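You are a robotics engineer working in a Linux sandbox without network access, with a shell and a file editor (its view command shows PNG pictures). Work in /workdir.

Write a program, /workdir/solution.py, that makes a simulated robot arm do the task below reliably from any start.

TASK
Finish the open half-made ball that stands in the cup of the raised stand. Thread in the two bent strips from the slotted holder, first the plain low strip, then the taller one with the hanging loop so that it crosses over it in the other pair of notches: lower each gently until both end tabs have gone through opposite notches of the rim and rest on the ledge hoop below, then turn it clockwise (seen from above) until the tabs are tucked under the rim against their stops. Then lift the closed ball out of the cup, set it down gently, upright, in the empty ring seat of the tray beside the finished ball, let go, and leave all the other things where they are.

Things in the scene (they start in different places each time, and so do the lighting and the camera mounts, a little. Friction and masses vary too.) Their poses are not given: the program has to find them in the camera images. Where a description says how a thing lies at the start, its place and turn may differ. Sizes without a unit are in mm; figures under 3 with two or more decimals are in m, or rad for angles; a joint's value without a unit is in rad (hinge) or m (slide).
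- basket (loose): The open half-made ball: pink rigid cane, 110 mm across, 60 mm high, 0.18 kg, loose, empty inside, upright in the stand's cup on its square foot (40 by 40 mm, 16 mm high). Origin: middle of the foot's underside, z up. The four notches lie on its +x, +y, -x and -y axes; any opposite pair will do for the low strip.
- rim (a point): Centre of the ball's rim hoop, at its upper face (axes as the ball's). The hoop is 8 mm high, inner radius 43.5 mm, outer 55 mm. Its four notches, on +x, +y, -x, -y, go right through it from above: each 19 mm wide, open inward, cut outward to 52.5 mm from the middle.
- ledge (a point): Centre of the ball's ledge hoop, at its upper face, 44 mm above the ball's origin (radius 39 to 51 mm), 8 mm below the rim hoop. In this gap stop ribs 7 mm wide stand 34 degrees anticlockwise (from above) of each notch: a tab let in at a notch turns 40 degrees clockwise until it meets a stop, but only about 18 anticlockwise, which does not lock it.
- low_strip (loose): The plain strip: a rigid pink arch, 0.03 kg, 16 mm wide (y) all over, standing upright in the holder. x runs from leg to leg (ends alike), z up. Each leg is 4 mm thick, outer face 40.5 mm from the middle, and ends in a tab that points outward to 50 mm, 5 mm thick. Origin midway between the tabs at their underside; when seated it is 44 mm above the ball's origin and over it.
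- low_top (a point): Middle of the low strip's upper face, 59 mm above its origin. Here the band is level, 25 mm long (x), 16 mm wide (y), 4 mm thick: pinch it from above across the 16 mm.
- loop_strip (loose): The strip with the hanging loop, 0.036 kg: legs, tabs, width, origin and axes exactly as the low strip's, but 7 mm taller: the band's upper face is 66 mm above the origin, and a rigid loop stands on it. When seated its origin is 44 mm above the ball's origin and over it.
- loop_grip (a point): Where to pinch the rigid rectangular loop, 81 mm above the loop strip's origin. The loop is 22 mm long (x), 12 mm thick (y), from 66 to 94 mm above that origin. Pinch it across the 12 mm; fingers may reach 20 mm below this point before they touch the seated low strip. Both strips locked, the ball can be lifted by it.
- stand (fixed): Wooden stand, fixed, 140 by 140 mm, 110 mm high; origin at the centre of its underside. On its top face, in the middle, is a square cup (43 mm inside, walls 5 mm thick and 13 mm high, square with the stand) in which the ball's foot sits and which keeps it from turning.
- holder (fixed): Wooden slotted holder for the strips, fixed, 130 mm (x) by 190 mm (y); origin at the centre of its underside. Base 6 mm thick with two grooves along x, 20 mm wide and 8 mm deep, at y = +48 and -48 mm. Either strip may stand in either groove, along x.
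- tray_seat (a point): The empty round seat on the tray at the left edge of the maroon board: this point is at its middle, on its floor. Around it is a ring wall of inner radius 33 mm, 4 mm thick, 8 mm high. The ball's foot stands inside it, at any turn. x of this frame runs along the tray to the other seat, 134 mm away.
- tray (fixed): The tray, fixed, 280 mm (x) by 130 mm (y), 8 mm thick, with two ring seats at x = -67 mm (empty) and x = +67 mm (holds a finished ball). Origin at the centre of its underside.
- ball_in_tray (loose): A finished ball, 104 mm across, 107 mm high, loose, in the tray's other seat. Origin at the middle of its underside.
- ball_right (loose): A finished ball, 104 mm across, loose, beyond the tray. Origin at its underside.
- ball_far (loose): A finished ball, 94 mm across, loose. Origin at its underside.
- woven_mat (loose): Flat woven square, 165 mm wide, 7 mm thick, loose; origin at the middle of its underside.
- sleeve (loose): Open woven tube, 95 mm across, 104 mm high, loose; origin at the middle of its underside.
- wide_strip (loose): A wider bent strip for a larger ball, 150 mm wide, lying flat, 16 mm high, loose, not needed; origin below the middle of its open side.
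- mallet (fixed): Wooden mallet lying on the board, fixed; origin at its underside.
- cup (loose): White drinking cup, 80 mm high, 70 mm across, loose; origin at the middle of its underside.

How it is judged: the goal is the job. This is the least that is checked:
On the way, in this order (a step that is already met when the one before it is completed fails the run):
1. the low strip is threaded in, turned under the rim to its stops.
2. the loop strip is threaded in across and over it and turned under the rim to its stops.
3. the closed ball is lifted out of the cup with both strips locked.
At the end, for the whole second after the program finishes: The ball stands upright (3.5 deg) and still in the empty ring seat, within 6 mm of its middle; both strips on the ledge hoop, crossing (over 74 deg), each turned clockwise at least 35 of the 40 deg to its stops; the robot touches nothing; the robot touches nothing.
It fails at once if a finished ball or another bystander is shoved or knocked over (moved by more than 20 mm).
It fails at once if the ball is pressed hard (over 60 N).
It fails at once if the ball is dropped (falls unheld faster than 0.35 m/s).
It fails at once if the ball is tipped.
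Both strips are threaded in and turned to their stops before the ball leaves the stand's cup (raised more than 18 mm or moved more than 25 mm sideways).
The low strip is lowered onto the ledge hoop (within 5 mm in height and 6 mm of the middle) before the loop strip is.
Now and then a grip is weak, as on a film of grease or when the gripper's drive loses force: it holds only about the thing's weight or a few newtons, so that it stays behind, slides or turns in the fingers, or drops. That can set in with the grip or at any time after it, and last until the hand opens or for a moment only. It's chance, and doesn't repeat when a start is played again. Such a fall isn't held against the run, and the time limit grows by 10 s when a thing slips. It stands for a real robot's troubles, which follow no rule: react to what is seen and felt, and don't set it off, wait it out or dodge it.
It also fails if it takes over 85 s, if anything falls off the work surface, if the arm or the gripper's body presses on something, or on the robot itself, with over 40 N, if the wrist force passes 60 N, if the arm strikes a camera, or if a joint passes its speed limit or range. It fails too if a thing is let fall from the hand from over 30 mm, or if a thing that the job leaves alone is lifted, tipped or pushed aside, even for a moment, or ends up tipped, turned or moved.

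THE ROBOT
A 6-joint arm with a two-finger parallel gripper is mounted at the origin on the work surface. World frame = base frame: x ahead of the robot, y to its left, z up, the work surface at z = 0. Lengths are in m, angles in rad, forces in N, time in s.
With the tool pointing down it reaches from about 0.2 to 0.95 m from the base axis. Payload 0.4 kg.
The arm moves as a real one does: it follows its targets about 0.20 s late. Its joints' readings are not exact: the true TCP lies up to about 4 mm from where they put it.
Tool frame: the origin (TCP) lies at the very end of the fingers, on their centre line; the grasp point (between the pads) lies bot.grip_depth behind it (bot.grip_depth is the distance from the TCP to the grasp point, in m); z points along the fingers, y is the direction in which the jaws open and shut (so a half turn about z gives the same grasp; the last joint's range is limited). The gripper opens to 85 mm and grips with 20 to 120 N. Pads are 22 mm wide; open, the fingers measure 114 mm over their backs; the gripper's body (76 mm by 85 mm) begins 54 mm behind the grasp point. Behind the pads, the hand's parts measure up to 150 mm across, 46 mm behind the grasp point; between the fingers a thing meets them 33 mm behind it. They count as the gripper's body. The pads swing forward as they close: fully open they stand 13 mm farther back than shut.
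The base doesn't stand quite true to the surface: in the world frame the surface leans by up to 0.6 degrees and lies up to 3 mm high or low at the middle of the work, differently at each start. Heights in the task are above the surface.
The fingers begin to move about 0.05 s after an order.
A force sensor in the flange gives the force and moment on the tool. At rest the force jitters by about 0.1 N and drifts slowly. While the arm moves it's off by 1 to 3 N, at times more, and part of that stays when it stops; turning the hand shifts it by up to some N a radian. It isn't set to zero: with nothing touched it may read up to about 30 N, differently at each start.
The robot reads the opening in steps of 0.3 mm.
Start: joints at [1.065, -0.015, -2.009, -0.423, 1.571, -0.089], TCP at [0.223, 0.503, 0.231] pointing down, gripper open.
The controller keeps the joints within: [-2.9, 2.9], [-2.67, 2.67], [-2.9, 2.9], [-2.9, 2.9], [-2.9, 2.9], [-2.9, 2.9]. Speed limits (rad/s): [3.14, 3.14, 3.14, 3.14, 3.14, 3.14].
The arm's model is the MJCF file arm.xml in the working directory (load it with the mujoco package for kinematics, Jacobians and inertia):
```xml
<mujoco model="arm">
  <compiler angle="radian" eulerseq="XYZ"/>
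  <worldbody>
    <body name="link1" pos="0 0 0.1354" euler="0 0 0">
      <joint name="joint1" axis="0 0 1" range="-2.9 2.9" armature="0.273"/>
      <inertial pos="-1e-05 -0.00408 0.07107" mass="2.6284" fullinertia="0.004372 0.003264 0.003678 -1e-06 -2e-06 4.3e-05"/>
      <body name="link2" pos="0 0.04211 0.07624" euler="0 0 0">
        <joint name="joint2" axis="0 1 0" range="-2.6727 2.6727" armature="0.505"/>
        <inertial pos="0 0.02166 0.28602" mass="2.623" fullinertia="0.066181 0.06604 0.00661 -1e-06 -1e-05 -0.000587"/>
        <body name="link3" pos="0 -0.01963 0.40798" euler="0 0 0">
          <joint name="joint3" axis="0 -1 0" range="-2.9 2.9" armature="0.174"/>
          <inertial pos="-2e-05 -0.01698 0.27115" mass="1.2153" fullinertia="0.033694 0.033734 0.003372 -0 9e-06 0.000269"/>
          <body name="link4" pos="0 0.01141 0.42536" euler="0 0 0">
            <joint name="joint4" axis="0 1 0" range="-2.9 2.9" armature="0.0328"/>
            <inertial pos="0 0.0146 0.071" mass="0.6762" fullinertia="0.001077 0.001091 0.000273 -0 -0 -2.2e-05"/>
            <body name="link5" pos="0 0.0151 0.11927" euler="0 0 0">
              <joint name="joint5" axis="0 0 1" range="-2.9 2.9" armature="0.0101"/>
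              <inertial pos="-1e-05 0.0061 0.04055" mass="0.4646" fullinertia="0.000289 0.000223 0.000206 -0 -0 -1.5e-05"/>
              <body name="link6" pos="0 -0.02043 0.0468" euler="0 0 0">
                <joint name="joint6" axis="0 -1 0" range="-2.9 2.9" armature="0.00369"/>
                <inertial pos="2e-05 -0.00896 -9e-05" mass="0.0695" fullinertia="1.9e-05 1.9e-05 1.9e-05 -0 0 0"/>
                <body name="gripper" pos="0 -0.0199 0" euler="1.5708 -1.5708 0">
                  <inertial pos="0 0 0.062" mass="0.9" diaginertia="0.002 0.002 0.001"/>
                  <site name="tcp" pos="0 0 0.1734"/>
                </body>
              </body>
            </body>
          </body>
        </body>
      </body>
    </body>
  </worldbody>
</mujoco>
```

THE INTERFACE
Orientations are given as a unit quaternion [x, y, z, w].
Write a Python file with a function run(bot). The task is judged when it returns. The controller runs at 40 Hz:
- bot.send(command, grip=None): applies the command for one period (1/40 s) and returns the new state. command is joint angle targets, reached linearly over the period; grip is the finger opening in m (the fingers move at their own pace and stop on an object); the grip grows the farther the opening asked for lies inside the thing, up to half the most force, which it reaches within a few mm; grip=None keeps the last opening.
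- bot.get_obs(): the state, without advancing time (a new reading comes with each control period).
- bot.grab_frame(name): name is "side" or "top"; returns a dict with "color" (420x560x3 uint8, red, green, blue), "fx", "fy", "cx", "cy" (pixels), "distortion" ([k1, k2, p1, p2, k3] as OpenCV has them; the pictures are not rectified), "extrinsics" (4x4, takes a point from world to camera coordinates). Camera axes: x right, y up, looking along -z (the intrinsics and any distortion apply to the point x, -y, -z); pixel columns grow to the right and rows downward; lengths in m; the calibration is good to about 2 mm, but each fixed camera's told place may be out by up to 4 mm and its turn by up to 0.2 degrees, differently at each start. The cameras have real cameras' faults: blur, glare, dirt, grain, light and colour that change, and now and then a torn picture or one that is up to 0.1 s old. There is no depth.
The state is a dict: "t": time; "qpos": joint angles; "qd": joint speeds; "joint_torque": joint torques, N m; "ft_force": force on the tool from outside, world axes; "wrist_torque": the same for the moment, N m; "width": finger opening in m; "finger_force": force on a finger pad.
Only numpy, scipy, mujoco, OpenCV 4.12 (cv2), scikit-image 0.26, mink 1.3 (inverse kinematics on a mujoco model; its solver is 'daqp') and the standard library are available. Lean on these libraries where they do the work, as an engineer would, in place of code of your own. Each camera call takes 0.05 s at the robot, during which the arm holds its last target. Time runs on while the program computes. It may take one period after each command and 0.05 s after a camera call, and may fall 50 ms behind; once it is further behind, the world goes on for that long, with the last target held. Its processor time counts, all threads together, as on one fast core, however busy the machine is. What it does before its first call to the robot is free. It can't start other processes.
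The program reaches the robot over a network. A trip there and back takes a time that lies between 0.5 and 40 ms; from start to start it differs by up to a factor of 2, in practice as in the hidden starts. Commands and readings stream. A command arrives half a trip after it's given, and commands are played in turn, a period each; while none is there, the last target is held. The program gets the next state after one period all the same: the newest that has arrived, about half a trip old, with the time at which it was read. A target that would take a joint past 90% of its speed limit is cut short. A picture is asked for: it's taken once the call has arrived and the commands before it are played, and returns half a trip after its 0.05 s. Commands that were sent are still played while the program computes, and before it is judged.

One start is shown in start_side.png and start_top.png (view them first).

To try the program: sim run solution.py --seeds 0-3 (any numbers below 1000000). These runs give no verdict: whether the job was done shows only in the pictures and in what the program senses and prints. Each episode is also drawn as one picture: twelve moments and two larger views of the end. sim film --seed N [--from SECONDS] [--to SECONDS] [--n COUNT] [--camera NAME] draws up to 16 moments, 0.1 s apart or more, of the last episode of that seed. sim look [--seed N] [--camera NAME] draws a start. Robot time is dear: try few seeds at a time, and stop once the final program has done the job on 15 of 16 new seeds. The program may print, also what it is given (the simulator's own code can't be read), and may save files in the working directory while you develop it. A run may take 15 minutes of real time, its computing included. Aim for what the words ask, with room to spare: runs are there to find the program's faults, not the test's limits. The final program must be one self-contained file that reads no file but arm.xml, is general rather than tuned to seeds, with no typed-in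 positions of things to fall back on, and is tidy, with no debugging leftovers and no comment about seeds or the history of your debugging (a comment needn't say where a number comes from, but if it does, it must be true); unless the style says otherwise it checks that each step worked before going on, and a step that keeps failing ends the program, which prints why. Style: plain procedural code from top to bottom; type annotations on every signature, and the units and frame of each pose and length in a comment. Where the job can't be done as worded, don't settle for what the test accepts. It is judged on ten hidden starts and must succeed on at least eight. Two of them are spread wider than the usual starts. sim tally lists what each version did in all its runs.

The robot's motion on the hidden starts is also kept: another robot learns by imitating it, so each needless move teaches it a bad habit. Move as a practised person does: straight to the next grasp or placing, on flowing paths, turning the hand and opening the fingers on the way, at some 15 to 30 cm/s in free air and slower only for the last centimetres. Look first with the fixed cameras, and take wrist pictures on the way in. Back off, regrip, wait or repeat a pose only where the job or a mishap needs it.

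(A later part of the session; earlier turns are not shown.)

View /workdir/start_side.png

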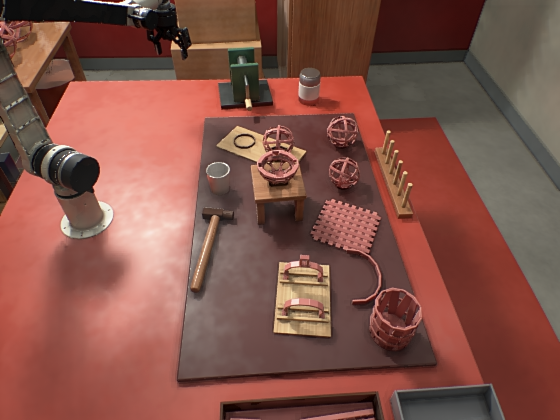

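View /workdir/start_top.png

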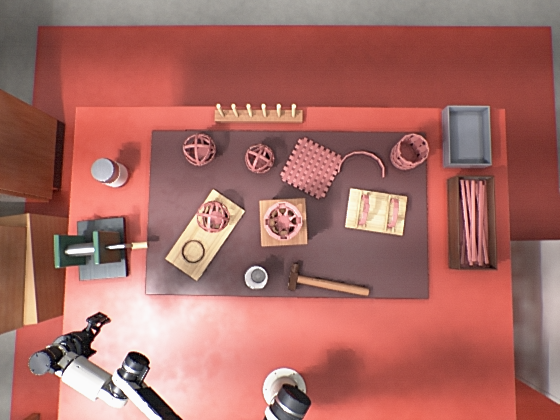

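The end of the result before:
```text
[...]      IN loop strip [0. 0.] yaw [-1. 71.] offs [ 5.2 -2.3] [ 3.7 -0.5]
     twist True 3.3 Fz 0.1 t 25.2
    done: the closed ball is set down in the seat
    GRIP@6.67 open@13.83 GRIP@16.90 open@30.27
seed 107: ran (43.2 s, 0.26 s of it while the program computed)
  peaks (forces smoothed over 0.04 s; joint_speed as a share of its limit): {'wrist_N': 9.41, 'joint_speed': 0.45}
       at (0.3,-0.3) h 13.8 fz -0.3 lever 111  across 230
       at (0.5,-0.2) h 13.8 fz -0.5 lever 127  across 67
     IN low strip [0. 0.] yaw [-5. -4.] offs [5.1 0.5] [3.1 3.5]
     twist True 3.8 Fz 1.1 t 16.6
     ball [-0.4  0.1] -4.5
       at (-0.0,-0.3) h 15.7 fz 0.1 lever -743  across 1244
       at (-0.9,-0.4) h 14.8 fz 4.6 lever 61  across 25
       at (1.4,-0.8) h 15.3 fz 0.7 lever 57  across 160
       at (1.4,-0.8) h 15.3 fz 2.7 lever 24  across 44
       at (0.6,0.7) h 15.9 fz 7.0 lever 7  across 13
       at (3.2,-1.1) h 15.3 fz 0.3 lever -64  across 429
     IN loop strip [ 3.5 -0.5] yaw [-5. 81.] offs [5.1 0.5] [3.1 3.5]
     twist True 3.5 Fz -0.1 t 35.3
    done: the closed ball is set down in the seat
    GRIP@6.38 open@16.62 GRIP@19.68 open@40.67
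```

```bash
cd /workdir && wc -l solution.py && cat solution.py | sed -n 1,420p
```

```bash
cd /workdir && sed -n 420,900p solution.py; sim tally
```

```text
797 solution.py
"""Close the half-made cane ball with its two strips and set it in the tray's empty seat.

Units are m, rad, N, N m and s. A *pose* is [x, y, z, yaw] in the world frame: an upright thing's
origin and its turn about z, or the TCP with the fingers down and the tool's x axis at that yaw.
Shifts given to moved() are in m along the pose's own axes; the number beside a pose in a leg of a
path is its speed in m/s.

The things are found by fitting their outlines in the fixed cameras' pictures. The top camera also
sees the wrist, which gives the error between that camera and the arm; the rest is done by touch.
"""
from dataclasses import dataclass, field
from typing import Any, Callable, Sequence

import cv2
import mujoco
import numpy as np
from scipy.spatial.transform import Rotation

Array = np.ndarray
Frame = dict[str, Any]

DT = 1 / 40  # s, control period
BOARD_TOP = 0.012  # m above the work surface; the maroon board's thickness, triangulated in pictures

# Heights in m above the board.
GROOVE_FLOOR = 0.006
STAND_TOP = 0.110
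LEDGE = STAND_TOP + 0.044
RIM = STAND_TOP + 0.060
SEAT_FLOOR = 0.008

# Sizes in m, along the thing's own x and y.
HOLDER_SIZE = (0.130, 0.190)
STAND_SIZE = (0.140, 0.140)
GROOVE_Y = 0.048

LOCK_TURN = np.radians(40.0)  # rad, from a notch to its stop
CUP_PLAY = np.radians(4.5)  # rad that the 40 mm foot turns each way in the 43 mm cup
OVERTURN = np.radians(12.0)  # rad past the stops' place at which the search for them ends
OPENING = 0.038  # m between the pads, to go round a strip
FIRM_GRIP = 50.0  # N on a pad; a sound grip gives about 60
TOUCH = 2.0  # N upward on the tool, in slow moves
BUMP = 10.0  # N upward on the tool, in fast moves
TURN_SPEED = 1.3  # rad/s of the hand in free air
FLANGE_TO_TCP = 0.1734  # m
STAND_CLEARANCE = 0.13  # m from the stand's middle, within which the hand stays above the ball
ATTEMPTS = 4  # at any one step
TAPS = 11  # tries at the notches with one grip

# The plan view in which things are searched for: a square patch of the world xy plane.
PLAN_MIDDLE = np.array([0.55, 0.0])  # m, the middle of the arm's reach
PLAN_CELL = 0.004  # m
PLAN_CELLS = 300


@dataclass(frozen=True)
class Strip:
    """A strip's dimensions, in m in its own frame."""
    name: str
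    arch: tuple[tuple[float, float], ...]  # (x, z) of half the band's centre line, fitted to pictures
    has_loop: bool
    tcp_height: float  # of the fingertips when it is held
    grip_width: float


LOW = Strip("low strip", ((0.0385, 0), (0.0385, 0.017), (0.044, 0.025), (0.042, 0.039),
                          (0.031, 0.050), (0.0125, 0.057), (0, 0.057)), False, 0.038, 0.016)
LOOP = Strip("loop strip", ((0.0385, 0), (0.0385, 0.017), (0.046, 0.027), (0.044, 0.043),
                            (0.032, 0.056), (0.0125, 0.064), (0, 0.064)), True, 0.072, 0.012)


@dataclass
class Arm:
    """The robot, its kinematic model and what was last sent to and read from it."""
    bot: Any
    model: Any
    data: Any
    obs: dict[str, Any]
    joints: Array  # rad, last target
    target: Array  # pose of the TCP, last target
    wrenches: list[Array] = field(default_factory=list)  # [N, N m] readings, tool axes
    zero: Array = field(default_factory=lambda: np.zeros(6))  # the reading with nothing touched
    gripping: bool = False
    slipped: bool = False  # since the fingers closed, the grip has been weak or the thing has moved in it


@dataclass
class Scene:
    """Where things are, as the top camera has them (poses in the world frame; the seat as world xy in m)."""
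    stand: Array
    rim_seen: Array  # the stand's pose fitted to the outline of the ball's rim at the start
    holder: Array
    holder_from_side: Array  # the same pose as the side camera has it
    strips: dict[Strip, Array]
    ledge: Array  # centre of the ledge hoop's upper face, turned as the ball is
    seat: Array
    holder_offset: Array | None = None  # see camera_offset; measured at the holder
    stand_offset: Array | None = None  # and at the stand


class Failure(Exception):
    """A step kept failing; the message says which and why."""


# ---------------------------------------------------------------- geometry

def rot_z(yaw: float) -> Array:
    """Rotation matrix of yaw (rad) about z."""
    c, s = np.cos(yaw), np.sin(yaw)
    return np.array([[c, -s, 0.0], [s, c, 0.0], [0.0, 0.0, 1.0]])


def moved(pose: Array, x: float = 0.0, y: float = 0.0, z: float = 0.0, yaw: float = 0.0) -> Array:
    """The pose shifted along its own axes (m), then turned (rad)."""
    return pose + np.r_[rot_z(pose[3]) @ [x, y, z], yaw]


def at_height(pose: Array, z: float) -> Array:
    """The pose with its world z (m) replaced."""
    return np.array([pose[0], pose[1], z, pose[3]])


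def placed(points: Array, pose: Array) -> Array:
    """Points (m) of a thing's own frame, in the world frame."""
    return points @ rot_z(pose[3]).T + pose[:3]


def nearest_turn(yaw: float, near: float, period: float) -> float:
    """Of the angles yaw + k * period, the one closest to near (all rad)."""
    return yaw + period * round((near - yaw) / period)


# ---------------------------------------------------------------- vision

def look(bot: Any, camera: str, count: int = 3) -> Frame:
    """The median of several pictures, which removes a torn one and some of the grain."""
    frames = [bot.grab_frame(camera) for _ in range(count)]
    color = np.sort([frame["color"] for frame in frames], axis=0)[count // 2]
    return {**frames[0], "color": color.astype(np.float32)}


def project(frame: Frame, points: Array) -> Array:
    """Pixel (column, row) of world points (m)."""
    cam = points @ frame["extrinsics"][:3, :3].T + frame["extrinsics"][:3, 3]
    x, y = -cam[..., 0] / cam[..., 2], cam[..., 1] / cam[..., 2]
    k1, k2, p1, p2, k3 = frame["distortion"]
    r2 = x * x + y * y
    radial = 1 + r2 * (k1 + r2 * (k2 + r2 * k3))
    return np.stack([frame["fx"] * (x * radial + 2 * p1 * x * y + p2 * (r2 + 2 * x * x)) + frame["cx"],
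                     frame["fy"] * (y * radial + p1 * (r2 + 2 * y * y) + 2 * p2 * x * y) + frame["cy"]], -1)


def sample(frame: Frame, pixels: Array) -> Array:
    """Colours at a two-dimensional array of pixel positions."""
    return cv2.remap(frame["color"], pixels.astype(np.float32), None, cv2.INTER_LINEAR,
                     borderMode=cv2.BORDER_REPLICATE)


def plan_points(height: float) -> Array:
    """World points (m) of the plan view's cells, at a height (m) above the board."""
    steps = (np.arange(PLAN_CELLS) - (PLAN_CELLS - 1) / 2) * PLAN_CELL
    x, y = np.meshgrid(steps + PLAN_MIDDLE[0], steps + PLAN_MIDDLE[1])
    return np.dstack([x, y, np.full_like(x, BOARD_TOP + height)])


def plan_gradients(frame: Frame, height: float) -> Array:
    """Plan view at a height (m) above the board of the direction (length <= 1) in which the picture
    gets more like wood: brighter and yellower. Directions hardly depend on the lighting."""
    plan = cv2.GaussianBlur(sample(frame, project(frame, plan_points(height))), (0, 0), 1.0)
    directions = np.zeros((PLAN_CELLS, PLAN_CELLS, 2), np.float32)
    for channel, grain in ((plan[..., 1], 2.0), (plan[..., 1] - plan[..., 2], 1.0)):
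        slope = np.dstack([cv2.Sobel(channel, -1, 1, 0), cv2.Sobel(channel, -1, 0, 1)]) / 8
        directions += 0.5 * slope / np.sqrt((slope ** 2).sum(-1, keepdims=True) + grain ** 2)
    return directions


def find_plate(directions: Array, size: tuple[float, float], name: str) -> Array:
    """Rough pose, on the board, of the wooden rectangle of this size (m) in a plan view."""
    a, b = (round(side / 2 / PLAN_CELL) for side in size)
    centre = (PLAN_CELLS - 1) / 2
    best, pose = -np.inf, np.zeros(4)
    for degrees in range(-90, 90 if a != b else 0, 3):
        warp = cv2.getRotationMatrix2D((centre, centre), degrees, 1)
        turned = cv2.transform(cv2.warpAffine(directions, warp, directions.shape[:2]), warp[:, :2])
        across_x = cv2.blur(turned[..., 0], (1, 2 * b + 1))
        across_y = cv2.blur(turned[..., 1], (2 * a + 1, 1))
        sides = np.array([across_x[b:-b, :-2 * a], -across_x[b:-b, 2 * a:],
                          across_y[:-2 * b, a:-a], -across_y[2 * b:, a:-a]])
        _, score, _, cell = cv2.minMaxLoc(sides.mean(0) + sides.min(0))
        if score > best:
            xy = PLAN_MIDDLE + warp[:, :2].T @ (np.add(cell, (a, b)) - centre) * PLAN_CELL
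            best, pose = score, np.r_[xy, BOARD_TOP, np.radians(degrees)]
    if best < 0.5:
        raise Failure(f"the {name} is not to be seen")
    return pose


def find_seat(frame: Frame) -> Array:
    """World xy (m) of the empty seat: a thin ring of 35 mm radius, darker than what lies on either side."""
    points = plan_points(SEAT_FLOOR + 0.004)
    green = np.ascontiguousarray(sample(frame, project(frame, points))[..., 1])
    score = np.zeros_like(green)
    spokes = circle_edges(1.0, 0.0)[0][::2]
    for x, y, _ in spokes / PLAN_CELL:
        inside, ring, outside = (cv2.warpAffine(green, np.array([[1, 0, -r * x], [0, 1, -r * y]]), green.shape)
                                 for r in (0.027, 0.035, 0.043))
        score += np.clip((np.minimum(inside, outside) - ring) / 15, -1, 1) / len(spokes)
    _, best, _, (column, row) = cv2.minMaxLoc(score)
    if best < 0.5:
        raise Failure("the empty seat is not to be seen")
    centres = points[row, column] + np.c_[np.mgrid[-8:9, -8:9].reshape(2, -1).T * 0.0005, np.zeros(17 * 17)]
    return centres[sample(frame, project(frame, centres[:, None] + 0.035 * spokes)).sum((1, 2)).argmin(), :2]


def rectangle_edges(size: tuple[float, float], height: float) -> tuple[Array, Array]:
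    """Points (m, own frame) round a level rectangle, and their anticlockwise tangents."""
    points, tangents = [], []
    for side in range(4):
        turn, half = rot_z(side * np.pi / 2), size[1 - side % 2] / 2 - 0.006
        for y in np.linspace(-half, half, 28):
            points.append(turn @ [size[side % 2] / 2, y, height])
            tangents.append(turn[:, 1])
    return np.array(points), np.array(tangents)


def circle_edges(radius: float, height: float) -> tuple[Array, Array]:
    """Points (m, own frame) round a level circle, and their anticlockwise tangents."""
    angle = np.linspace(0, 2 * np.pi, 48, endpoint=False)
    return (np.c_[radius * np.cos(angle), radius * np.sin(angle), np.full_like(angle, height)],
            np.c_[-np.sin(angle), np.cos(angle), np.zeros_like(angle)])


def fit_edges(frame: Frame, edges: tuple[Array, Array], pose: Array, reaches: Sequence[float],
              free: Sequence[int] = (0, 1, 3)) -> Array:
    """Adjust the free entries of a pose until the thing's outline lies on the picture's edges, which
    are sought within each of the reaches (pixels) in turn. Glare may swell the outline."""
    points, tangents = edges
    pose = pose.copy()
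    for reach in reaches:
        pixels = project(frame, placed(points, pose))
        along = project(frame, placed(points + 1e-3 * tangents, pose)) - pixels
        along /= np.linalg.norm(along, axis=1, keepdims=True)
        normal = along[:, ::-1] * [1, -1]
        steps = np.arange(-reach - 1, reach + 1.01, 0.25)
        lines = pixels[:, None] + normal[:, None] * steps[:, None]
        colors = sum(sample(frame, lines + k * along[:, None]) for k in (-1, 0, 1)) / 3
        contrast, steps = np.linalg.norm(colors[:, 4:] - colors[:, :-4], axis=-1), steps[2:-2]
        peak = np.argmax(contrast * np.exp(-0.35 * (steps / reach) ** 2), axis=1)
        strength = contrast[np.arange(len(peak)), peak]
        crest = np.maximum(contrast - 0.6 * strength[:, None], 0) * (np.abs(steps - steps[peak, None]) <= 1) + 1e-9
        distance = crest @ steps / crest.sum(1)
        nudged = [project(frame, placed(points, pose + 1e-4 * np.eye(4)[k])) for k in free]
        jacobian = np.column_stack([((n - pixels) * normal).sum(1) / 1e-4 for n in nudged] + [np.ones(len(points))])
        change = np.zeros(len(free) + 1)
        for _ in range(8):
            misfit = (distance - jacobian @ change) / (0.25 * reach)
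            weight = np.sqrt(strength / (strength + 20) / (1 + misfit ** 2))
            change = np.linalg.lstsq(jacobian * weight[:, None], distance * weight, rcond=None)[0]
        pose[list(free)] += change[:-1]
    return pose


def strip_boxes(strip: Strip) -> Array:
    """The strip as boxes of eight corners each (m, own frame)."""
    bars = [(a, b, 0.004, 0.016) for a, b in zip(strip.arch, strip.arch[1:])]
    bars.append(((0.0365, 0.0025), (0.050, 0.0025), 0.005, 0.016))
    if strip.has_loop:
        bars += [((0.0095, 0.066), (0.0095, 0.094), 0.003, 0.012), ((0, 0.0925), (0.011, 0.0925), 0.003, 0.012)]
    boxes = []
    for a, b, thickness, width in bars:
        along = np.subtract(b, a)
        out = along[::-1] * [-1, 1] * thickness / 2 / np.linalg.norm(along)
        boxes.append([[x, y, z] for x, z in (a + out, a - out, b + out, b - out) for y in (-width / 2, width / 2)])
    return np.concatenate([boxes, np.multiply(boxes, [-1, 1, 1])])


def outline_scores(frame: Frame, candidates: Array) -> Array:
    """For each candidate (boxes, m, world frame), how well colour alone tells the pixels inside its
    outline from those around it: the share (0 to 1) of the outline's variance that colour explains."""
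    pixels = project(frame, candidates)
    low = np.floor(pixels.min((0, 1, 2))).astype(int) - 3
    columns, rows = np.ceil(pixels.max((0, 1, 2))).astype(int) + 4 - low
    colors = sample(frame, np.dstack(np.meshgrid(np.arange(columns), np.arange(rows))) + low).reshape(-1, 3)
    colors = (colors - colors.mean(0)).astype(float)
    first, second = np.triu_indices(3)
    features = np.c_[colors, colors[:, first] * colors[:, second]]
    basis = np.linalg.qr(features - features.mean(0))[0]
    scores = []
    for boxes in np.round(((pixels - low + 0.5) * 4 - 0.5) * 16).astype(np.int32):
        mask = np.zeros((4 * rows, 4 * columns), np.uint8)
        for box in boxes:
            cv2.fillConvexPoly(mask, cv2.convexHull(box), 255, cv2.LINE_8, 4)
        mask = cv2.resize(mask, (columns, rows), interpolation=cv2.INTER_AREA).astype(np.float32)
        mask = cv2.GaussianBlur(mask, (0, 0), 0.6).ravel()
        mask -= mask.mean()
        scores.append(((mask @ basis) ** 2).sum() / (mask @ mask))
    return np.array(scores)


def peak_at(positions: Array, scores: Array) -> float:
    """Where the scores peak, between the positions at which they were taken."""
    k = int(np.clip(scores.argmax(), 1, len(scores) - 2))
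    a, b, _ = np.polyfit(positions[k - 1:k + 2], scores[k - 1:k + 2], 2)
    return float(np.clip(-b / (2 * a), positions[k - 1], positions[k + 1]) if a < 0 else positions[scores.argmax()])


def groove_scores(frame: Frame, middle: Array, xs: Array, strips: Sequence[Strip]) -> Array:
    """Outline scores [strip, x] of strips standing at xs (m) along the groove through the pose middle."""
    ys = (-0.002, 0.0, 0.002)  # m across the groove
    # Boxes are repeated so that both strips have as many.
    shapes = [np.resize(strip_boxes(strip), strip_boxes(LOOP).shape) for strip in strips]
    candidates = np.array([placed(boxes, moved(middle, x, y)) for boxes in shapes for x in xs for y in ys])
    return outline_scores(frame, candidates).reshape(len(strips), len(xs), len(ys)).max(2)


def fit_rim(top: Frame, stand: Array) -> Array:
    """The stand's pose, shifted until the ball's rim over it lies on its outline in the picture."""
    return fit_edges(top, circle_edges(0.055, RIM), stand, (1.5, 1, 1), free=(0, 1))


def survey(top: Frame, side: Frame) -> Scene:
    """Find the seat, the holder, the stand and the strips."""
    seat = find_seat(top)
    directions = plan_gradients(top, GROOVE_FLOOR)
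    directions[np.linalg.norm(plan_points(0)[..., :2] - seat, axis=-1) < 0.12] = 0  # the tray is wooden too
    holder_edges = rectangle_edges(HOLDER_SIZE, GROOVE_FLOOR / 2)
    holder = fit_edges(top, holder_edges, find_plate(directions, HOLDER_SIZE, "holder"), (3, 2, 1.5))
    holder_from_side = fit_edges(side, holder_edges, holder, (5, 4, 3, 2, 1.5))
    stand = find_plate(plan_gradients(top, STAND_TOP), STAND_SIZE, "stand")
    stand = fit_edges(top, rectangle_edges(STAND_SIZE, STAND_TOP), stand, (3, 2, 1.5))

    xs = np.linspace(-0.009, 0.009, 7)  # m along the groove
    scores = {y: groove_scores(top, moved(holder, 0, y, GROOVE_FLOOR), xs, (LOW, LOOP)) ** 2
              + groove_scores(side, moved(holder_from_side, 0, y, GROOVE_FLOOR), xs, (LOW, LOOP)) ** 2
              for y in (GROOVE_Y, -GROOVE_Y)}
    low_y = max(scores, key=lambda y: scores[y][0].max() + scores[-y][1].max())
    strips = {LOW: moved(holder, peak_at(xs, scores[low_y][0]), low_y, GROOVE_FLOOR),
              LOOP: moved(holder, peak_at(xs, scores[-low_y][1]), -low_y, GROOVE_FLOOR)}
    return Scene(stand, fit_rim(top, stand), holder, holder_from_side, strips, moved(stand, z=LEDGE), seat)


def find_ball(arm: Arm, scene: Scene) -> None:
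    """Update how the ball sits in the play of its cup, from its rim and its notches, which look dark.
    The hand must be away from it."""
    top = look(arm.bot, "top")
    shift = np.clip(fit_rim(top, scene.stand) - scene.rim_seen, -0.002, 0.002)
    yaws = np.radians(np.arange(-16, 16.1, 0.5))
    notches = np.array([rot_z(k * np.pi / 2) @ [x, y, RIM] for k in range(4) for x in (0.046, 0.048, 0.050)
                        for y in np.linspace(-0.009, 0.009, 7)])
    points = np.array([placed(notches, moved(scene.stand + shift, yaw=yaw)) for yaw in yaws])
    brightness = sample(top, project(top, points)).mean((1, 2))
    darkness = np.maximum((brightness.min() + brightness.max()) / 2 - brightness, 0) + 1e-9
    yaw = scene.stand[3] + np.clip(darkness @ yaws / darkness.sum(), -CUP_PLAY, CUP_PLAY)
    scene.ledge = np.r_[(scene.stand + shift)[:2], scene.ledge[2], nearest_turn(yaw, scene.ledge[3], np.pi / 2)]


def find_again(arm: Arm, scene: Scene, strip: Strip) -> None:
    """Update where along its groove the strip stands, from the side camera."""
    y = ((scene.strips[strip] - scene.holder)[:3] @ rot_z(scene.holder[3]))[1]
    xs = np.linspace(-0.036, 0.036, 25)  # m along the groove
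    scores = groove_scores(look(arm.bot, "side"), moved(scene.holder_from_side, 0, y, GROOVE_FLOOR), xs, [strip])[0]
    scene.strips[strip] = moved(scene.holder, peak_at(xs, scores), y, GROOVE_FLOOR)


def camera_offset(arm: Arm) -> Array:
    """What to add to a pose seen by the top camera to get it in the arm's own readings ([x, y, 0, 0],
    m, world axes), from where that camera sees the white barrel of the wrist. The arm must be still."""
    radius, rear, front = 0.0295, -0.085, 0.001  # m, along joint 5's axis from link 5; from pictures
    top = look(arm.bot, "top")
    arm.obs = arm.bot.get_obs()
    forward(arm, arm.obs["qpos"])  # poses the model's links
    link = arm.data.body("link5")
    axis = link.xmat.reshape(3, 3)[:, 2]
    barrel = np.r_[link.xpos, np.arctan2(axis[1], axis[0])]
    _, eye_y, eye_z = (np.linalg.inv(top["extrinsics"])[:3, 3] - barrel[:3]) @ rot_z(barrel[3])
    facing = np.arctan2(eye_y, eye_z)
    points, tangents = [], []
    for sign in (1, -1):
        flank = facing + sign * np.arccos(radius / np.hypot(eye_y, eye_z))
        for x in np.linspace(rear + 0.006, front - 0.008, 20):
            points.append([x, radius * np.sin(flank), radius * np.cos(flank)])
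            tangents.append([-sign, 0, 0])
        for x, way, angles in ((front, 1, np.linspace(0.3, 0.8, 6)), (rear, -1, np.linspace(0.55, 0.95, 6))):
            for angle in facing + sign * angles:
                points.append([x, radius * np.sin(angle), radius * np.cos(angle)])
                tangents.append([0, way * np.cos(angle), -way * np.sin(angle)])
    return barrel - fit_edges(top, (np.array(points), np.array(tangents)), barrel, (4, 3, 2, 1.5), free=(0, 1))


# ---------------------------------------------------------------- motion

def forward(arm: Arm, joints: Array) -> tuple[Array, Array]:
    """The TCP's position (m) and rotation matrix in the world frame."""
    arm.data.qpos[:] = joints
    mujoco.mj_kinematics(arm.model, arm.data)
    return arm.data.site("tcp").xpos.copy(), arm.data.site("tcp").xmat.reshape(3, 3).copy()


def tcp_pose(arm: Arm) -> Array:
    """The TCP's pose by the latest joint readings."""
    position, axes = forward(arm, arm.obs["qpos"])
    return np.r_[position, nearest_turn(np.arctan2(axes[1, 0], axes[0, 0]), arm.target[3], 2 * np.pi)]


def command(arm: Arm, pose: Array, grip: float | None = None) -> None:
    """Aim the TCP at a pose near the last one for one period; grip is the opening in m."""
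    wanted = rot_z(pose[3]) @ np.diag([1.0, -1.0, -1.0])
    jacobian = np.zeros((6, 6))
    for _ in range(3):
        position, axes = forward(arm, arm.joints)
        mujoco.mj_comPos(arm.model, arm.data)
        mujoco.mj_jacSite(arm.model, arm.data, jacobian[:3], jacobian[3:], arm.model.site("tcp").id)
        error = np.r_[pose[:3] - position, Rotation.from_matrix(wanted @ axes.T).as_rotvec()]
        arm.joints = arm.joints + np.linalg.solve(jacobian, error)
    arm.target = pose.copy()
    arm.obs = arm.bot.send(arm.joints, grip)
    arm.slipped |= arm.gripping and arm.obs["finger_force"] < FIRM_GRIP
    axes = rot_z(tcp_pose(arm)[3])
    arm.wrenches.append(np.r_[arm.obs["ft_force"] @ axes, arm.obs["wrist_torque"] @ axes])
```

```text


def hold(arm: Arm, seconds: float, grip: float | None = None) -> None:
    """Keep the last target."""
    for _ in range(round(seconds / DT)):
        command(arm, arm.target, grip)


def tare(arm: Arm) -> None:
    """Take the last few force readings for zero."""
    arm.zero = np.mean(arm.wrenches[-6:], axis=0)


def wrench(arm: Arm, count: int = 2) -> Array:
    """Force (N) and moment (N m) on the tool over the last readings: tool x, across the jaws, up."""
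    return np.mean(arm.wrenches[-count:], axis=0) - arm.zero


def glide(arm: Arm, legs: Sequence[tuple[Array, float]], grip: float | None = None,
          stop: Callable[[], bool] | None = None, blend: float = 0.45) -> bool:
    """Move through (TCP pose, speed in m/s) legs without halting, the corners rounded over blend
    seconds. Returns whether stop cut the move short."""
    poses, times = [arm.target], [0.0]
    for pose, speed in legs:
        step = pose - poses[-1]
        times.append(times[-1] + max(np.linalg.norm(step[:3]) / speed, abs(step[3]) / TURN_SPEED, DT))
        poses.append(pose)
    window = np.hanning(round(blend / DT) + 2)
    clock = np.arange(-len(window) + 3, times[-1] / DT + len(window)) * DT
    path = [np.convolve(np.interp(clock, times, axis), window / window.sum(), "valid") for axis in np.transpose(poses)]
    for pose in np.transpose(path):
        command(arm, pose, grip)
        if stop is not None and stop():
            return True
    return False


def settle(arm: Arm, within: float = 0.001) -> None:
    """Let the arm, which lags, come within this distance (m) of its target; half a second at most."""
    for _ in range(20):
        if np.linalg.norm((tcp_pose(arm) - arm.target)[:3]) < within:
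            return
        command(arm, arm.target)


def lower(arm: Arm, goal: Array, speed: float, force: float, stop: Callable[[], bool]) -> bool:
    """Go down (m/s) to a TCP pose, making up any small sideways difference first, unless stop says
    otherwise. Returns whether it ended on a touch of this force (N)."""
    most = np.array([0.03, 0.03, speed, 0.3]) * DT
    while arm.target[2] > goal[2] + 1e-6 and not stop():
        command(arm, arm.target + np.clip(goal - arm.target, -most, most))
        if wrench(arm)[2] > force:
            return True
    return False


def ease(arm: Arm) -> None:
    """Stop pressing down: bring the target back up to the height the arm has reached."""
    glide(arm, [(at_height(arm.target, tcp_pose(arm)[2]), 0.06)], blend=0.1)


def holding(arm: Arm) -> bool:
    """Whether there is something between the closed fingers."""
    return 0.007 < arm.obs["width"] < 0.022


def open_fingers(arm: Arm, opening: float = OPENING) -> None:
    """Let go, to an opening in m."""
    if arm.gripping and not holding(arm):  # the shut fingers must not rest on what they lost
        glide(arm, [(at_height(arm.target, tcp_pose(arm)[2] + 0.006), 0.15)], blend=0.1)
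    arm.gripping, arm.slipped = False, False
    hold(arm, 0.2, opening)


def pick(arm: Arm, strip: Strip, pose: Array) -> None:
    """Bring the open fingers the last bit to this TCP pose and grip the strip, afresh if the grip is weak."""
    if np.linalg.norm(pose - arm.target) > 1e-4:
        tare(arm)
        legs = [(at_height(pose, max(pose[2], arm.target[2])), 0.08), (pose, 0.06)]
        if glide(arm, legs, stop=lambda: wrench(arm)[2] > BUMP, blend=0.2):
            raise Failure(f"the fingers met something on their way round the {strip.name}")
    settle(arm)
    for _ in range(ATTEMPTS):
        tare(arm)
        for _ in range(20):
            command(arm, arm.target, 0.0)
            if arm.obs["finger_force"] > FIRM_GRIP:
                break
        arm.gripping, arm.slipped = True, False
        hold(arm, 0.05)
        if not holding(arm):
            raise Failure(f"the {strip.name} is not between the fingers")
        if not arm.slipped:
            return
        open_fingers(arm, strip.grip_width + 0.012)
    raise Failure(f"no firm grip on the {strip.name}")


# ---------------------------------------------------------------- the job

def headroom(scene: Scene, strip: Strip) -> float:
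    """World height (m) that clears the ball as it is before this strip goes in."""
    return scene.ledge[2] + (0.080 if strip.has_loop else 0.045)


def gate(scene: Scene, far: Array, near: Array) -> Array:
    """The TCP pose on the level, straight way from far to above near (poses; near is at the holder)
    from which the hand can slope down clear of the stand."""
    line = np.linspace(far, at_height(near, far[2]), 50)
    stay_up = np.linalg.norm(line[:, :2] - scene.ledge[:2], axis=1) < STAND_CLEARANCE
    stay_up |= np.linalg.norm(line[:, :2] - near[:2], axis=1) > 0.22
    return line[np.flatnonzero(stay_up)[-1]]


def grasp_pose(scene: Scene, strip: Strip) -> Array:
    """The TCP pose that holds the strip where it stands in the holder."""
    pose = moved(scene.strips[strip], z=strip.tcp_height)
    return pose if scene.holder_offset is None else pose + scene.holder_offset


def seated_pose(scene: Scene, strip: Strip, near: float) -> Array:
    """The TCP pose that holds the strip on the ledge under its notches. Of the yaws that leave the
    last joint room for the locking turn, it has the one closest to near (rad)."""
    bearing = np.arctan2(scene.ledge[1], scene.ledge[0])
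    yaws = scene.ledge[3] + (np.pi * (np.arange(-3, 3) + 0.5) if strip.has_loop else np.pi / 2 * np.arange(-6, 6))
    yaw = min(yaws[(yaws > bearing - 1.7) & (yaws < bearing + 2.7)], key=lambda yaw: abs(yaw - near))
    offset = scene.holder_offset if scene.stand_offset is None else scene.stand_offset
    return np.r_[scene.ledge[:2], scene.ledge[2] + strip.tcp_height, yaw] + offset


def reach_for(arm: Arm, scene: Scene, strip: Strip) -> None:
    """Bring the open fingers round the strip in the holder; the first time, look at the wrist on the way in."""
    grasp = grasp_pose(scene, strip)
    start = at_height(arm.target, max(arm.target[2], headroom(scene, strip)))
    legs = [(start, 0.15), (gate(scene, start, grasp), 0.28), (moved(grasp, z=0.075), 0.25)]
    tare(arm)
    if scene.holder_offset is None:
        glide(arm, legs + [(moved(grasp, z=0.03), 0.15)], OPENING)
        settle(arm, 0.003)
        scene.holder_offset = camera_offset(arm)
        grasp = grasp_pose(scene, strip)
        legs = [(moved(grasp, z=0.015), 0.08)]
    if glide(arm, legs + [(grasp, 0.1)], OPENING, stop=lambda: wrench(arm)[2] > BUMP, blend=0.35):
        raise Failure(f"the hand met something on its way to the {strip.name}")


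def carry_to_ball(arm: Arm, scene: Scene, strip: Strip) -> bool:
    """Take the held strip to 11 mm above its notches; False if it slips before it is over them."""
    seated = seated_pose(scene, strip, arm.target[3])
    over = at_height(seated, headroom(scene, strip) + strip.tcp_height)
    legs = [(moved(arm.target, z=0.015), 0.1), (moved(arm.target, z=0.11), 0.25),
            (gate(scene, over, arm.target), 0.25), (over, 0.22), (moved(seated, z=RIM - LEDGE + 0.011), 0.1)]
    if glide(arm, legs, stop=lambda: arm.slipped or wrench(arm, 4)[2] > 6):
        if np.linalg.norm((tcp_pose(arm) - seated)[:2]) > 0.005:
            return False
        if not arm.slipped:  # it touched early, so it hangs low in the fingers
            arm.slipped = True
            ease(arm)
    settle(arm, 0.002)
    if scene.stand_offset is None:
        scene.stand_offset = camera_offset(arm)
    return True


def look_at_ball(arm: Arm, scene: Scene, strip: Strip) -> None:
    """Move the held strip out of the top camera's way, find the ball anew and come back over it."""
    over = at_height(arm.target, headroom(scene, strip) + strip.tcp_height)
    way = scene.holder[:2] - over[:2]
    glide(arm, [(over, 0.12), (over + np.r_[0.16 * way / np.linalg.norm(way), 0, 0], 0.25)])
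    settle(arm, 0.01)
    find_ball(arm, scene)
    hover = moved(seated_pose(scene, strip, over[3]), z=RIM - LEDGE + 0.011)
    glide(arm, [(at_height(hover, over[2]), 0.25), (hover, 0.1)], stop=lambda: wrench(arm, 4)[2] > 6)
    settle(arm, 0.002)


def thread(arm: Arm, scene: Scene, strip: Strip, yaw: float) -> bool:
    """Lower the strip through the notches near this yaw (rad) onto the ledge. If the tabs land on the
    rim, lift them and try the likeliest spot that is left; False if none will do.
    A strip that slips is let down on the ball all the same: drawn back, its tabs could hook the rim."""
    along, across = np.meshgrid(np.linspace(-0.008, 0.008, 65), np.linspace(-0.008, 0.008, 65))  # m, tool axes
    prior = (1 + (along / 0.003) ** 2 + (across / 0.0025) ** 2) ** -2.5  # odds of where the notches really are
    play = (np.abs(along) < 0.0021) & (np.abs(across) < 0.0009)  # misses that are sure to go in
    odds, jostled = prior.copy(), 0
    tare(arm)
    for tap in range(TAPS):
        if jostled >= 6:
            before, jostled = scene.ledge[3], 0
            look_at_ball(arm, scene, strip)
            tare(arm)
            if abs(scene.ledge[3] - before) > np.radians(1):  # it has turned, so the touches count for less
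                odds = np.sqrt(odds * prior)
        seated = seated_pose(scene, strip, yaw)
        best = cv2.filter2D(odds, -1, play.astype(float), borderType=cv2.BORDER_CONSTANT).argmax()
        goal = moved(seated, along.flat[best], across.flat[best])
        if tap:
            glide(arm, [(at_height(goal, arm.target[2]), 0.03)], blend=0.15)
            settle(arm, 0.002)
        touched = lower(arm, moved(goal, z=-0.008), 0.016, TOUCH, stop=lambda: arm.slipped)
        if arm.slipped or not touched:
            arm.slipped = True
            if lower(arm, goal, 0.022, TOUCH, stop=lambda: not holding(arm)):
                ease(arm)
            return True
        x, y, height = (tcp_pose(arm) - seated)[:3] @ rot_z(seated[3])
        if height < 0.007:
            return True

        print(f"the {strip.name} touched the rim: trying again")
        clear = max(height, RIM - LEDGE) + 0.008  # m; the joints need this run-up to come down true
        glide(arm, [(at_height(arm.target, seated[2] + clear), 0.08)], blend=0.12)
        fx, _, fz, _, my, _ = wrench(arm, 9)
        if fz < 1.2:  # it only grazed an edge, and the spot is as good as before
            continue
        # Off to the side, both tabs land on the rim; off lengthwise, only the one that reaches too far out.
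        lever = (my + (FLANGE_TO_TCP + strip.tcp_height) * fx) / fz  # m from the contact to the strip's middle
        in_line = np.abs(across - y) < 0.0011
        odds *= np.exp(-0.5 * ((np.clip(lever, -0.05, 0.05) - 0.05 * in_line * np.sign(along - x)) / 0.022) ** 2) + 0.03
        odds[in_line & (np.abs(along - x) < 0.0021)] *= 0.1
        jostled += 2 if abs(lever) > 0.03 else 1  # a touch on one side rocks the ball
    return False


def twist(arm: Arm, locked: float) -> bool:
    """Turn the seated strip clockwise until its stops are felt, which should be near the yaw locked (rad).
    The sensor's zero shifts as the hand turns, so a stop is a steep rise in torque over a few degrees."""
    ledge, rate, turns, torques = tcp_pose(arm)[2], 0.0, [], []
    while arm.target[3] > locked - OVERTURN and not arm.slipped:
        rate = min(rate + 3.0 * DT, 0.9, max(0.19, 4.0 * (arm.target[3] - locked)))  # rad/s
        height = ledge + np.clip(0.0003 + 0.0003 * wrench(arm, 4)[2], 0, 0.0025)  # keeps the tabs light
        command(arm, arm.target + [0, 0, min(height - arm.target[2], 0.04 * DT), -rate * DT])
        turns.append(max(turns[-1:] + [locked - tcp_pose(arm)[3]]))
        torques.append(wrench(arm)[5])
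        rise = torques[-1] - np.interp(turns[-1] - np.radians(4), turns, torques)
        at_stops = turns[-1] > -np.radians(3) and rise > 0.25
        if at_stops or rise > 0.6 or (turns[-1] - turns[0] > np.radians(5) and wrench(arm)[2] > BUMP):
            relaxed = tcp_pose(arm)[3] + np.radians(2)  # or the foot stays wedged in the cup
            glide(arm, [(np.r_[arm.target[:3], relaxed], 0.03)], blend=0.1)
            hold(arm, 0.15)
            return at_stops and not arm.slipped
    return False


def lock(arm: Arm, strip: Strip, seated: Array, locked: float) -> bool:
    """Turn the strip, which is through its notches at the TCP pose seated, to its stops near the yaw
    locked (rad). If it slips or jams, let it settle and grip it afresh. False if it meets no stop."""
    for attempt in range(ATTEMPTS):
        if arm.slipped or attempt:
            print(f"the {strip.name} slipped or jammed on the ball: gripping it afresh")
            open_fingers(arm)
            pick(arm, strip, np.r_[seated[:3], tcp_pose(arm)[3]])
            lower(arm, moved(arm.target, z=-0.008), 0.016, TOUCH, stop=lambda: arm.slipped)
        if twist(arm, locked):
            return True
        if arm.target[3] <= locked - OVERTURN:
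            glide(arm, [(moved(arm.target, z=0.01), 0.03)], blend=0.15)
            hold(arm, 0.4)
            if wrench(arm, 6)[2] < -1.0:  # the ball's weight
                raise Failure(f"the {strip.name} is caught under the rim but meets no stop")
            return False
    raise Failure(f"the {strip.name} keeps slipping or jamming short of its stops")


def put_back(arm: Arm, scene: Scene, strip: Strip) -> None:
    """Stand the strip, whose place in the fingers is in doubt, in its groove again and look for it there."""
    def dropped() -> bool:
        return not holding(arm)

    grasp, here = grasp_pose(scene, strip), arm.target
    legs = [(moved(grasp, z=0.025), 0.12)] if here[2] > grasp[2] + 0.025 else []
    if np.linalg.norm((here - grasp)[:2]) > 0.01:
        legs.insert(0, (at_height(grasp, min(here[2], grasp[2] + 0.125)), 0.2))
    if np.linalg.norm(here[:2] - scene.ledge[:2]) < STAND_CLEARANCE:
        over = at_height(here, headroom(scene, strip) + strip.tcp_height + 0.015)
        legs = [(over, 0.1), (gate(scene, over, grasp), 0.2)] + legs
    if legs and not dropped():
        if glide(arm, legs, stop=lambda: dropped() or wrench(arm)[2] > BUMP):
            ease(arm)
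        settle(arm, 0.003)
    if dropped() and np.linalg.norm((tcp_pose(arm) - grasp)[:2]) > 0.02:
        raise Failure(f"the {strip.name} fell from the hand")
    if not dropped():
        tare(arm)
        firm = arm.obs["finger_force"] > FIRM_GRIP  # then it may sit high in the fingers, and the floor is felt
        lower(arm, moved(grasp, z=-0.018 if firm else 0.0), 0.022, 3.0, stop=dropped)
        ease(arm)
        open_fingers(arm, strip.grip_width + 0.005)  # the pads guide it as it settles
    open_fingers(arm)
    find_again(arm, scene, strip)


def fit_strip(arm: Arm, scene: Scene, strip: Strip) -> float:
    """Take the strip from the holder and lock it in the ball. Returns the hand's yaw (rad) at the stops."""
    reach_for(arm, scene, strip)
    for attempt in range(ATTEMPTS):
        if strip.has_loop or attempt:
            find_ball(arm, scene)
        pick(arm, strip, grasp_pose(scene, strip))
        yaw = seated_pose(scene, strip, arm.target[3])[3]
        if carry_to_ball(arm, scene, strip) and thread(arm, scene, strip, yaw):
            if not arm.slipped:
                scene.ledge[2] = tcp_pose(arm)[2] - strip.tcp_height
            # The turn drags the ball round as far as its cup allows.
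            locked = nearest_turn(scene.stand[3], yaw, np.pi / 2) - CUP_PLAY - LOCK_TURN
            threaded = at_height(arm.target, scene.ledge[2] + strip.tcp_height)
            if lock(arm, strip, threaded, locked):
                scene.ledge[3] = yaw  # marks the pair of notches that is taken
                return locked
        print(f"the {strip.name} slipped or would not go in: back to the holder with it")
        put_back(arm, scene, strip)
    raise Failure(f"the {strip.name} would not lock in the ball")


def carry_ball(arm: Arm, scene: Scene, locked: float) -> Array:
    """Lift the closed ball by the held loop and take it to just above the seat; locked is the hand's
    yaw (rad) at the stops. Returns the TCP pose at which it should stand in the seat."""
    for _ in range(ATTEMPTS):
        start = arm.target
        down = start + np.r_[scene.seat - scene.ledge[:2], SEAT_FLOOR - STAND_TOP, 0]
        up = moved(start, z=0.04)
        legs = [(moved(start, z=0.012), 0.05), (up, 0.12), (at_height(down, up[2]), 0.2),
                (moved(down, z=0.04), 0.18), (moved(down, z=0.016), 0.08)]
        if not glide(arm, legs, stop=lambda: not holding(arm)
                     or (arm.slipped and np.linalg.norm((arm.target - start)[:2]) < 0.005)):
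            settle(arm, 0.002)
            return down
        if np.linalg.norm((tcp_pose(arm) - start)[:2]) > 0.012:
            raise Failure("the ball fell from the hand")
        if lower(arm, start, 0.022, TOUCH, stop=lambda: not holding(arm)):
            ease(arm)
        if holding(arm):
            settle(arm, 0.002)
        if not lock(arm, LOOP, start, locked):
            raise Failure("the loop strip is not at its stops any more")
    raise Failure("the ball would not lift")


def set_down(arm: Arm, down: Array) -> None:
    """Lower the ball into the seat, where the TCP should have the pose down, and let go. If its foot
    lands on the ring, try beside that spot."""
    for x, y in ((0, 0), (0.0035, 0), (-0.0035, 0), (0, 0.0035), (0, -0.0035)):  # m, tool axes
        spot = moved(down, x, y)
        if x or y:
            glide(arm, [(at_height(arm.target, down[2] + 0.016), 0.06), (moved(spot, z=0.016), 0.03)], blend=0.15)
            settle(arm)
        tare(arm)
        touched = lower(arm, moved(spot, z=-0.010), 0.015, 3.5, stop=lambda: not holding(arm))
        if not touched and not arm.slipped:
            raise Failure("the ball met no floor in the seat")
        if arm.slipped or tcp_pose(arm)[2] < down[2] + 0.0045:
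            break
    else:
        raise Failure("the ball's foot would not go into the ring")
    if arm.slipped:
        print("the grip on the ball was weak: its foot is taken to be in the ring, unchecked")
    ease(arm)
    open_fingers(arm)
    glide(arm, [(moved(arm.target, z=0.06), 0.15)])


def run(bot: Any) -> None:
    """Do the job; if a step keeps failing, stop and print why."""
    cv2.setNumThreads(1)
    model = mujoco.MjModel.from_xml_path("arm.xml")
    data = mujoco.MjData(model)
    obs = bot.get_obs()
    arm = Arm(bot, model, data, obs, np.array(obs["qpos"]), np.zeros(4))
    arm.target = tcp_pose(arm)
    try:
        scene = survey(look(bot, "top"), look(bot, "side"))
        hold(arm, DT)  # a first force reading
        fit_strip(arm, scene, LOW)
        open_fingers(arm)
        locked = fit_strip(arm, scene, LOOP)
        set_down(arm, carry_ball(arm, scene, locked))
        print("done: the closed ball is set down in the seat")
    except Failure as failure:
        print(f"gave up: {failure}")
versions 1-10: 50 runs
version 11, dev/devrun.py: 1 runs, on seeds 21; peak wrist force 48 N, highest fall 3 mm, largest shift of a thing to be left alone 0 mm
version 12, dev/devrun.py: 1 runs, on seeds 16; peak wrist force 24 N, highest fall 2 mm, largest shift of a thing to be left alone 0 mm
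version 13, dev/devrun.py: 1 runs, on seeds 22; peak wrist force 18 N, highest fall 16 mm, largest shift of a thing to be left alone 0 mm
version 14, dev/devrun.py: 1 runs, on seeds 20; peak wrist force 8 N, highest fall 8 mm, largest shift of a thing to be left alone 0 mm
version 15, dev/devrun.py: 1 runs, on seeds 21; peak wrist force 19 N, highest fall 4 mm, largest shift of a thing to be left alone 0 mm
version 16, dev/devrun.py: 1 runs, on seeds 16; peak wrist force 21 N, highest fall 2 mm, largest shift of a thing to be left alone 0 mm
version 17, dev/devrun.py: 1 runs, on seeds 22; peak wrist force 9 N, highest fall 61 mm, largest shift of a thing to be left alone 0 mm
version 18, dev/devrun.py: 1 runs, on seeds 21; peak wrist force 12 N, highest fall 2 mm, largest shift of a thing to be left alone 0 mm
version 19, dev/devrun.py: 1 runs, on seeds 16; peak wrist force 24 N, highest fall 2 mm, largest shift of a thing to be left alone 0 mm
version 20, solution.py: 8 runs, on seeds 100-107; peak wrist force 18 N, highest fall 2 mm, largest shift of a thing to be left alone 0 mm
version 21, dev/devrun.py: 1 runs, on seeds 102; peak wrist force 6 N, highest fall 0 mm, largest shift of a thing to be left alone 0 mm
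version 22, dev/devrun.py: 3 runs, on seeds 102,104,107; peak wrist force 11 N, highest fall 2 mm, largest shift of a thing to be left alone 0 mm
The program as it stands hasn't run.
```

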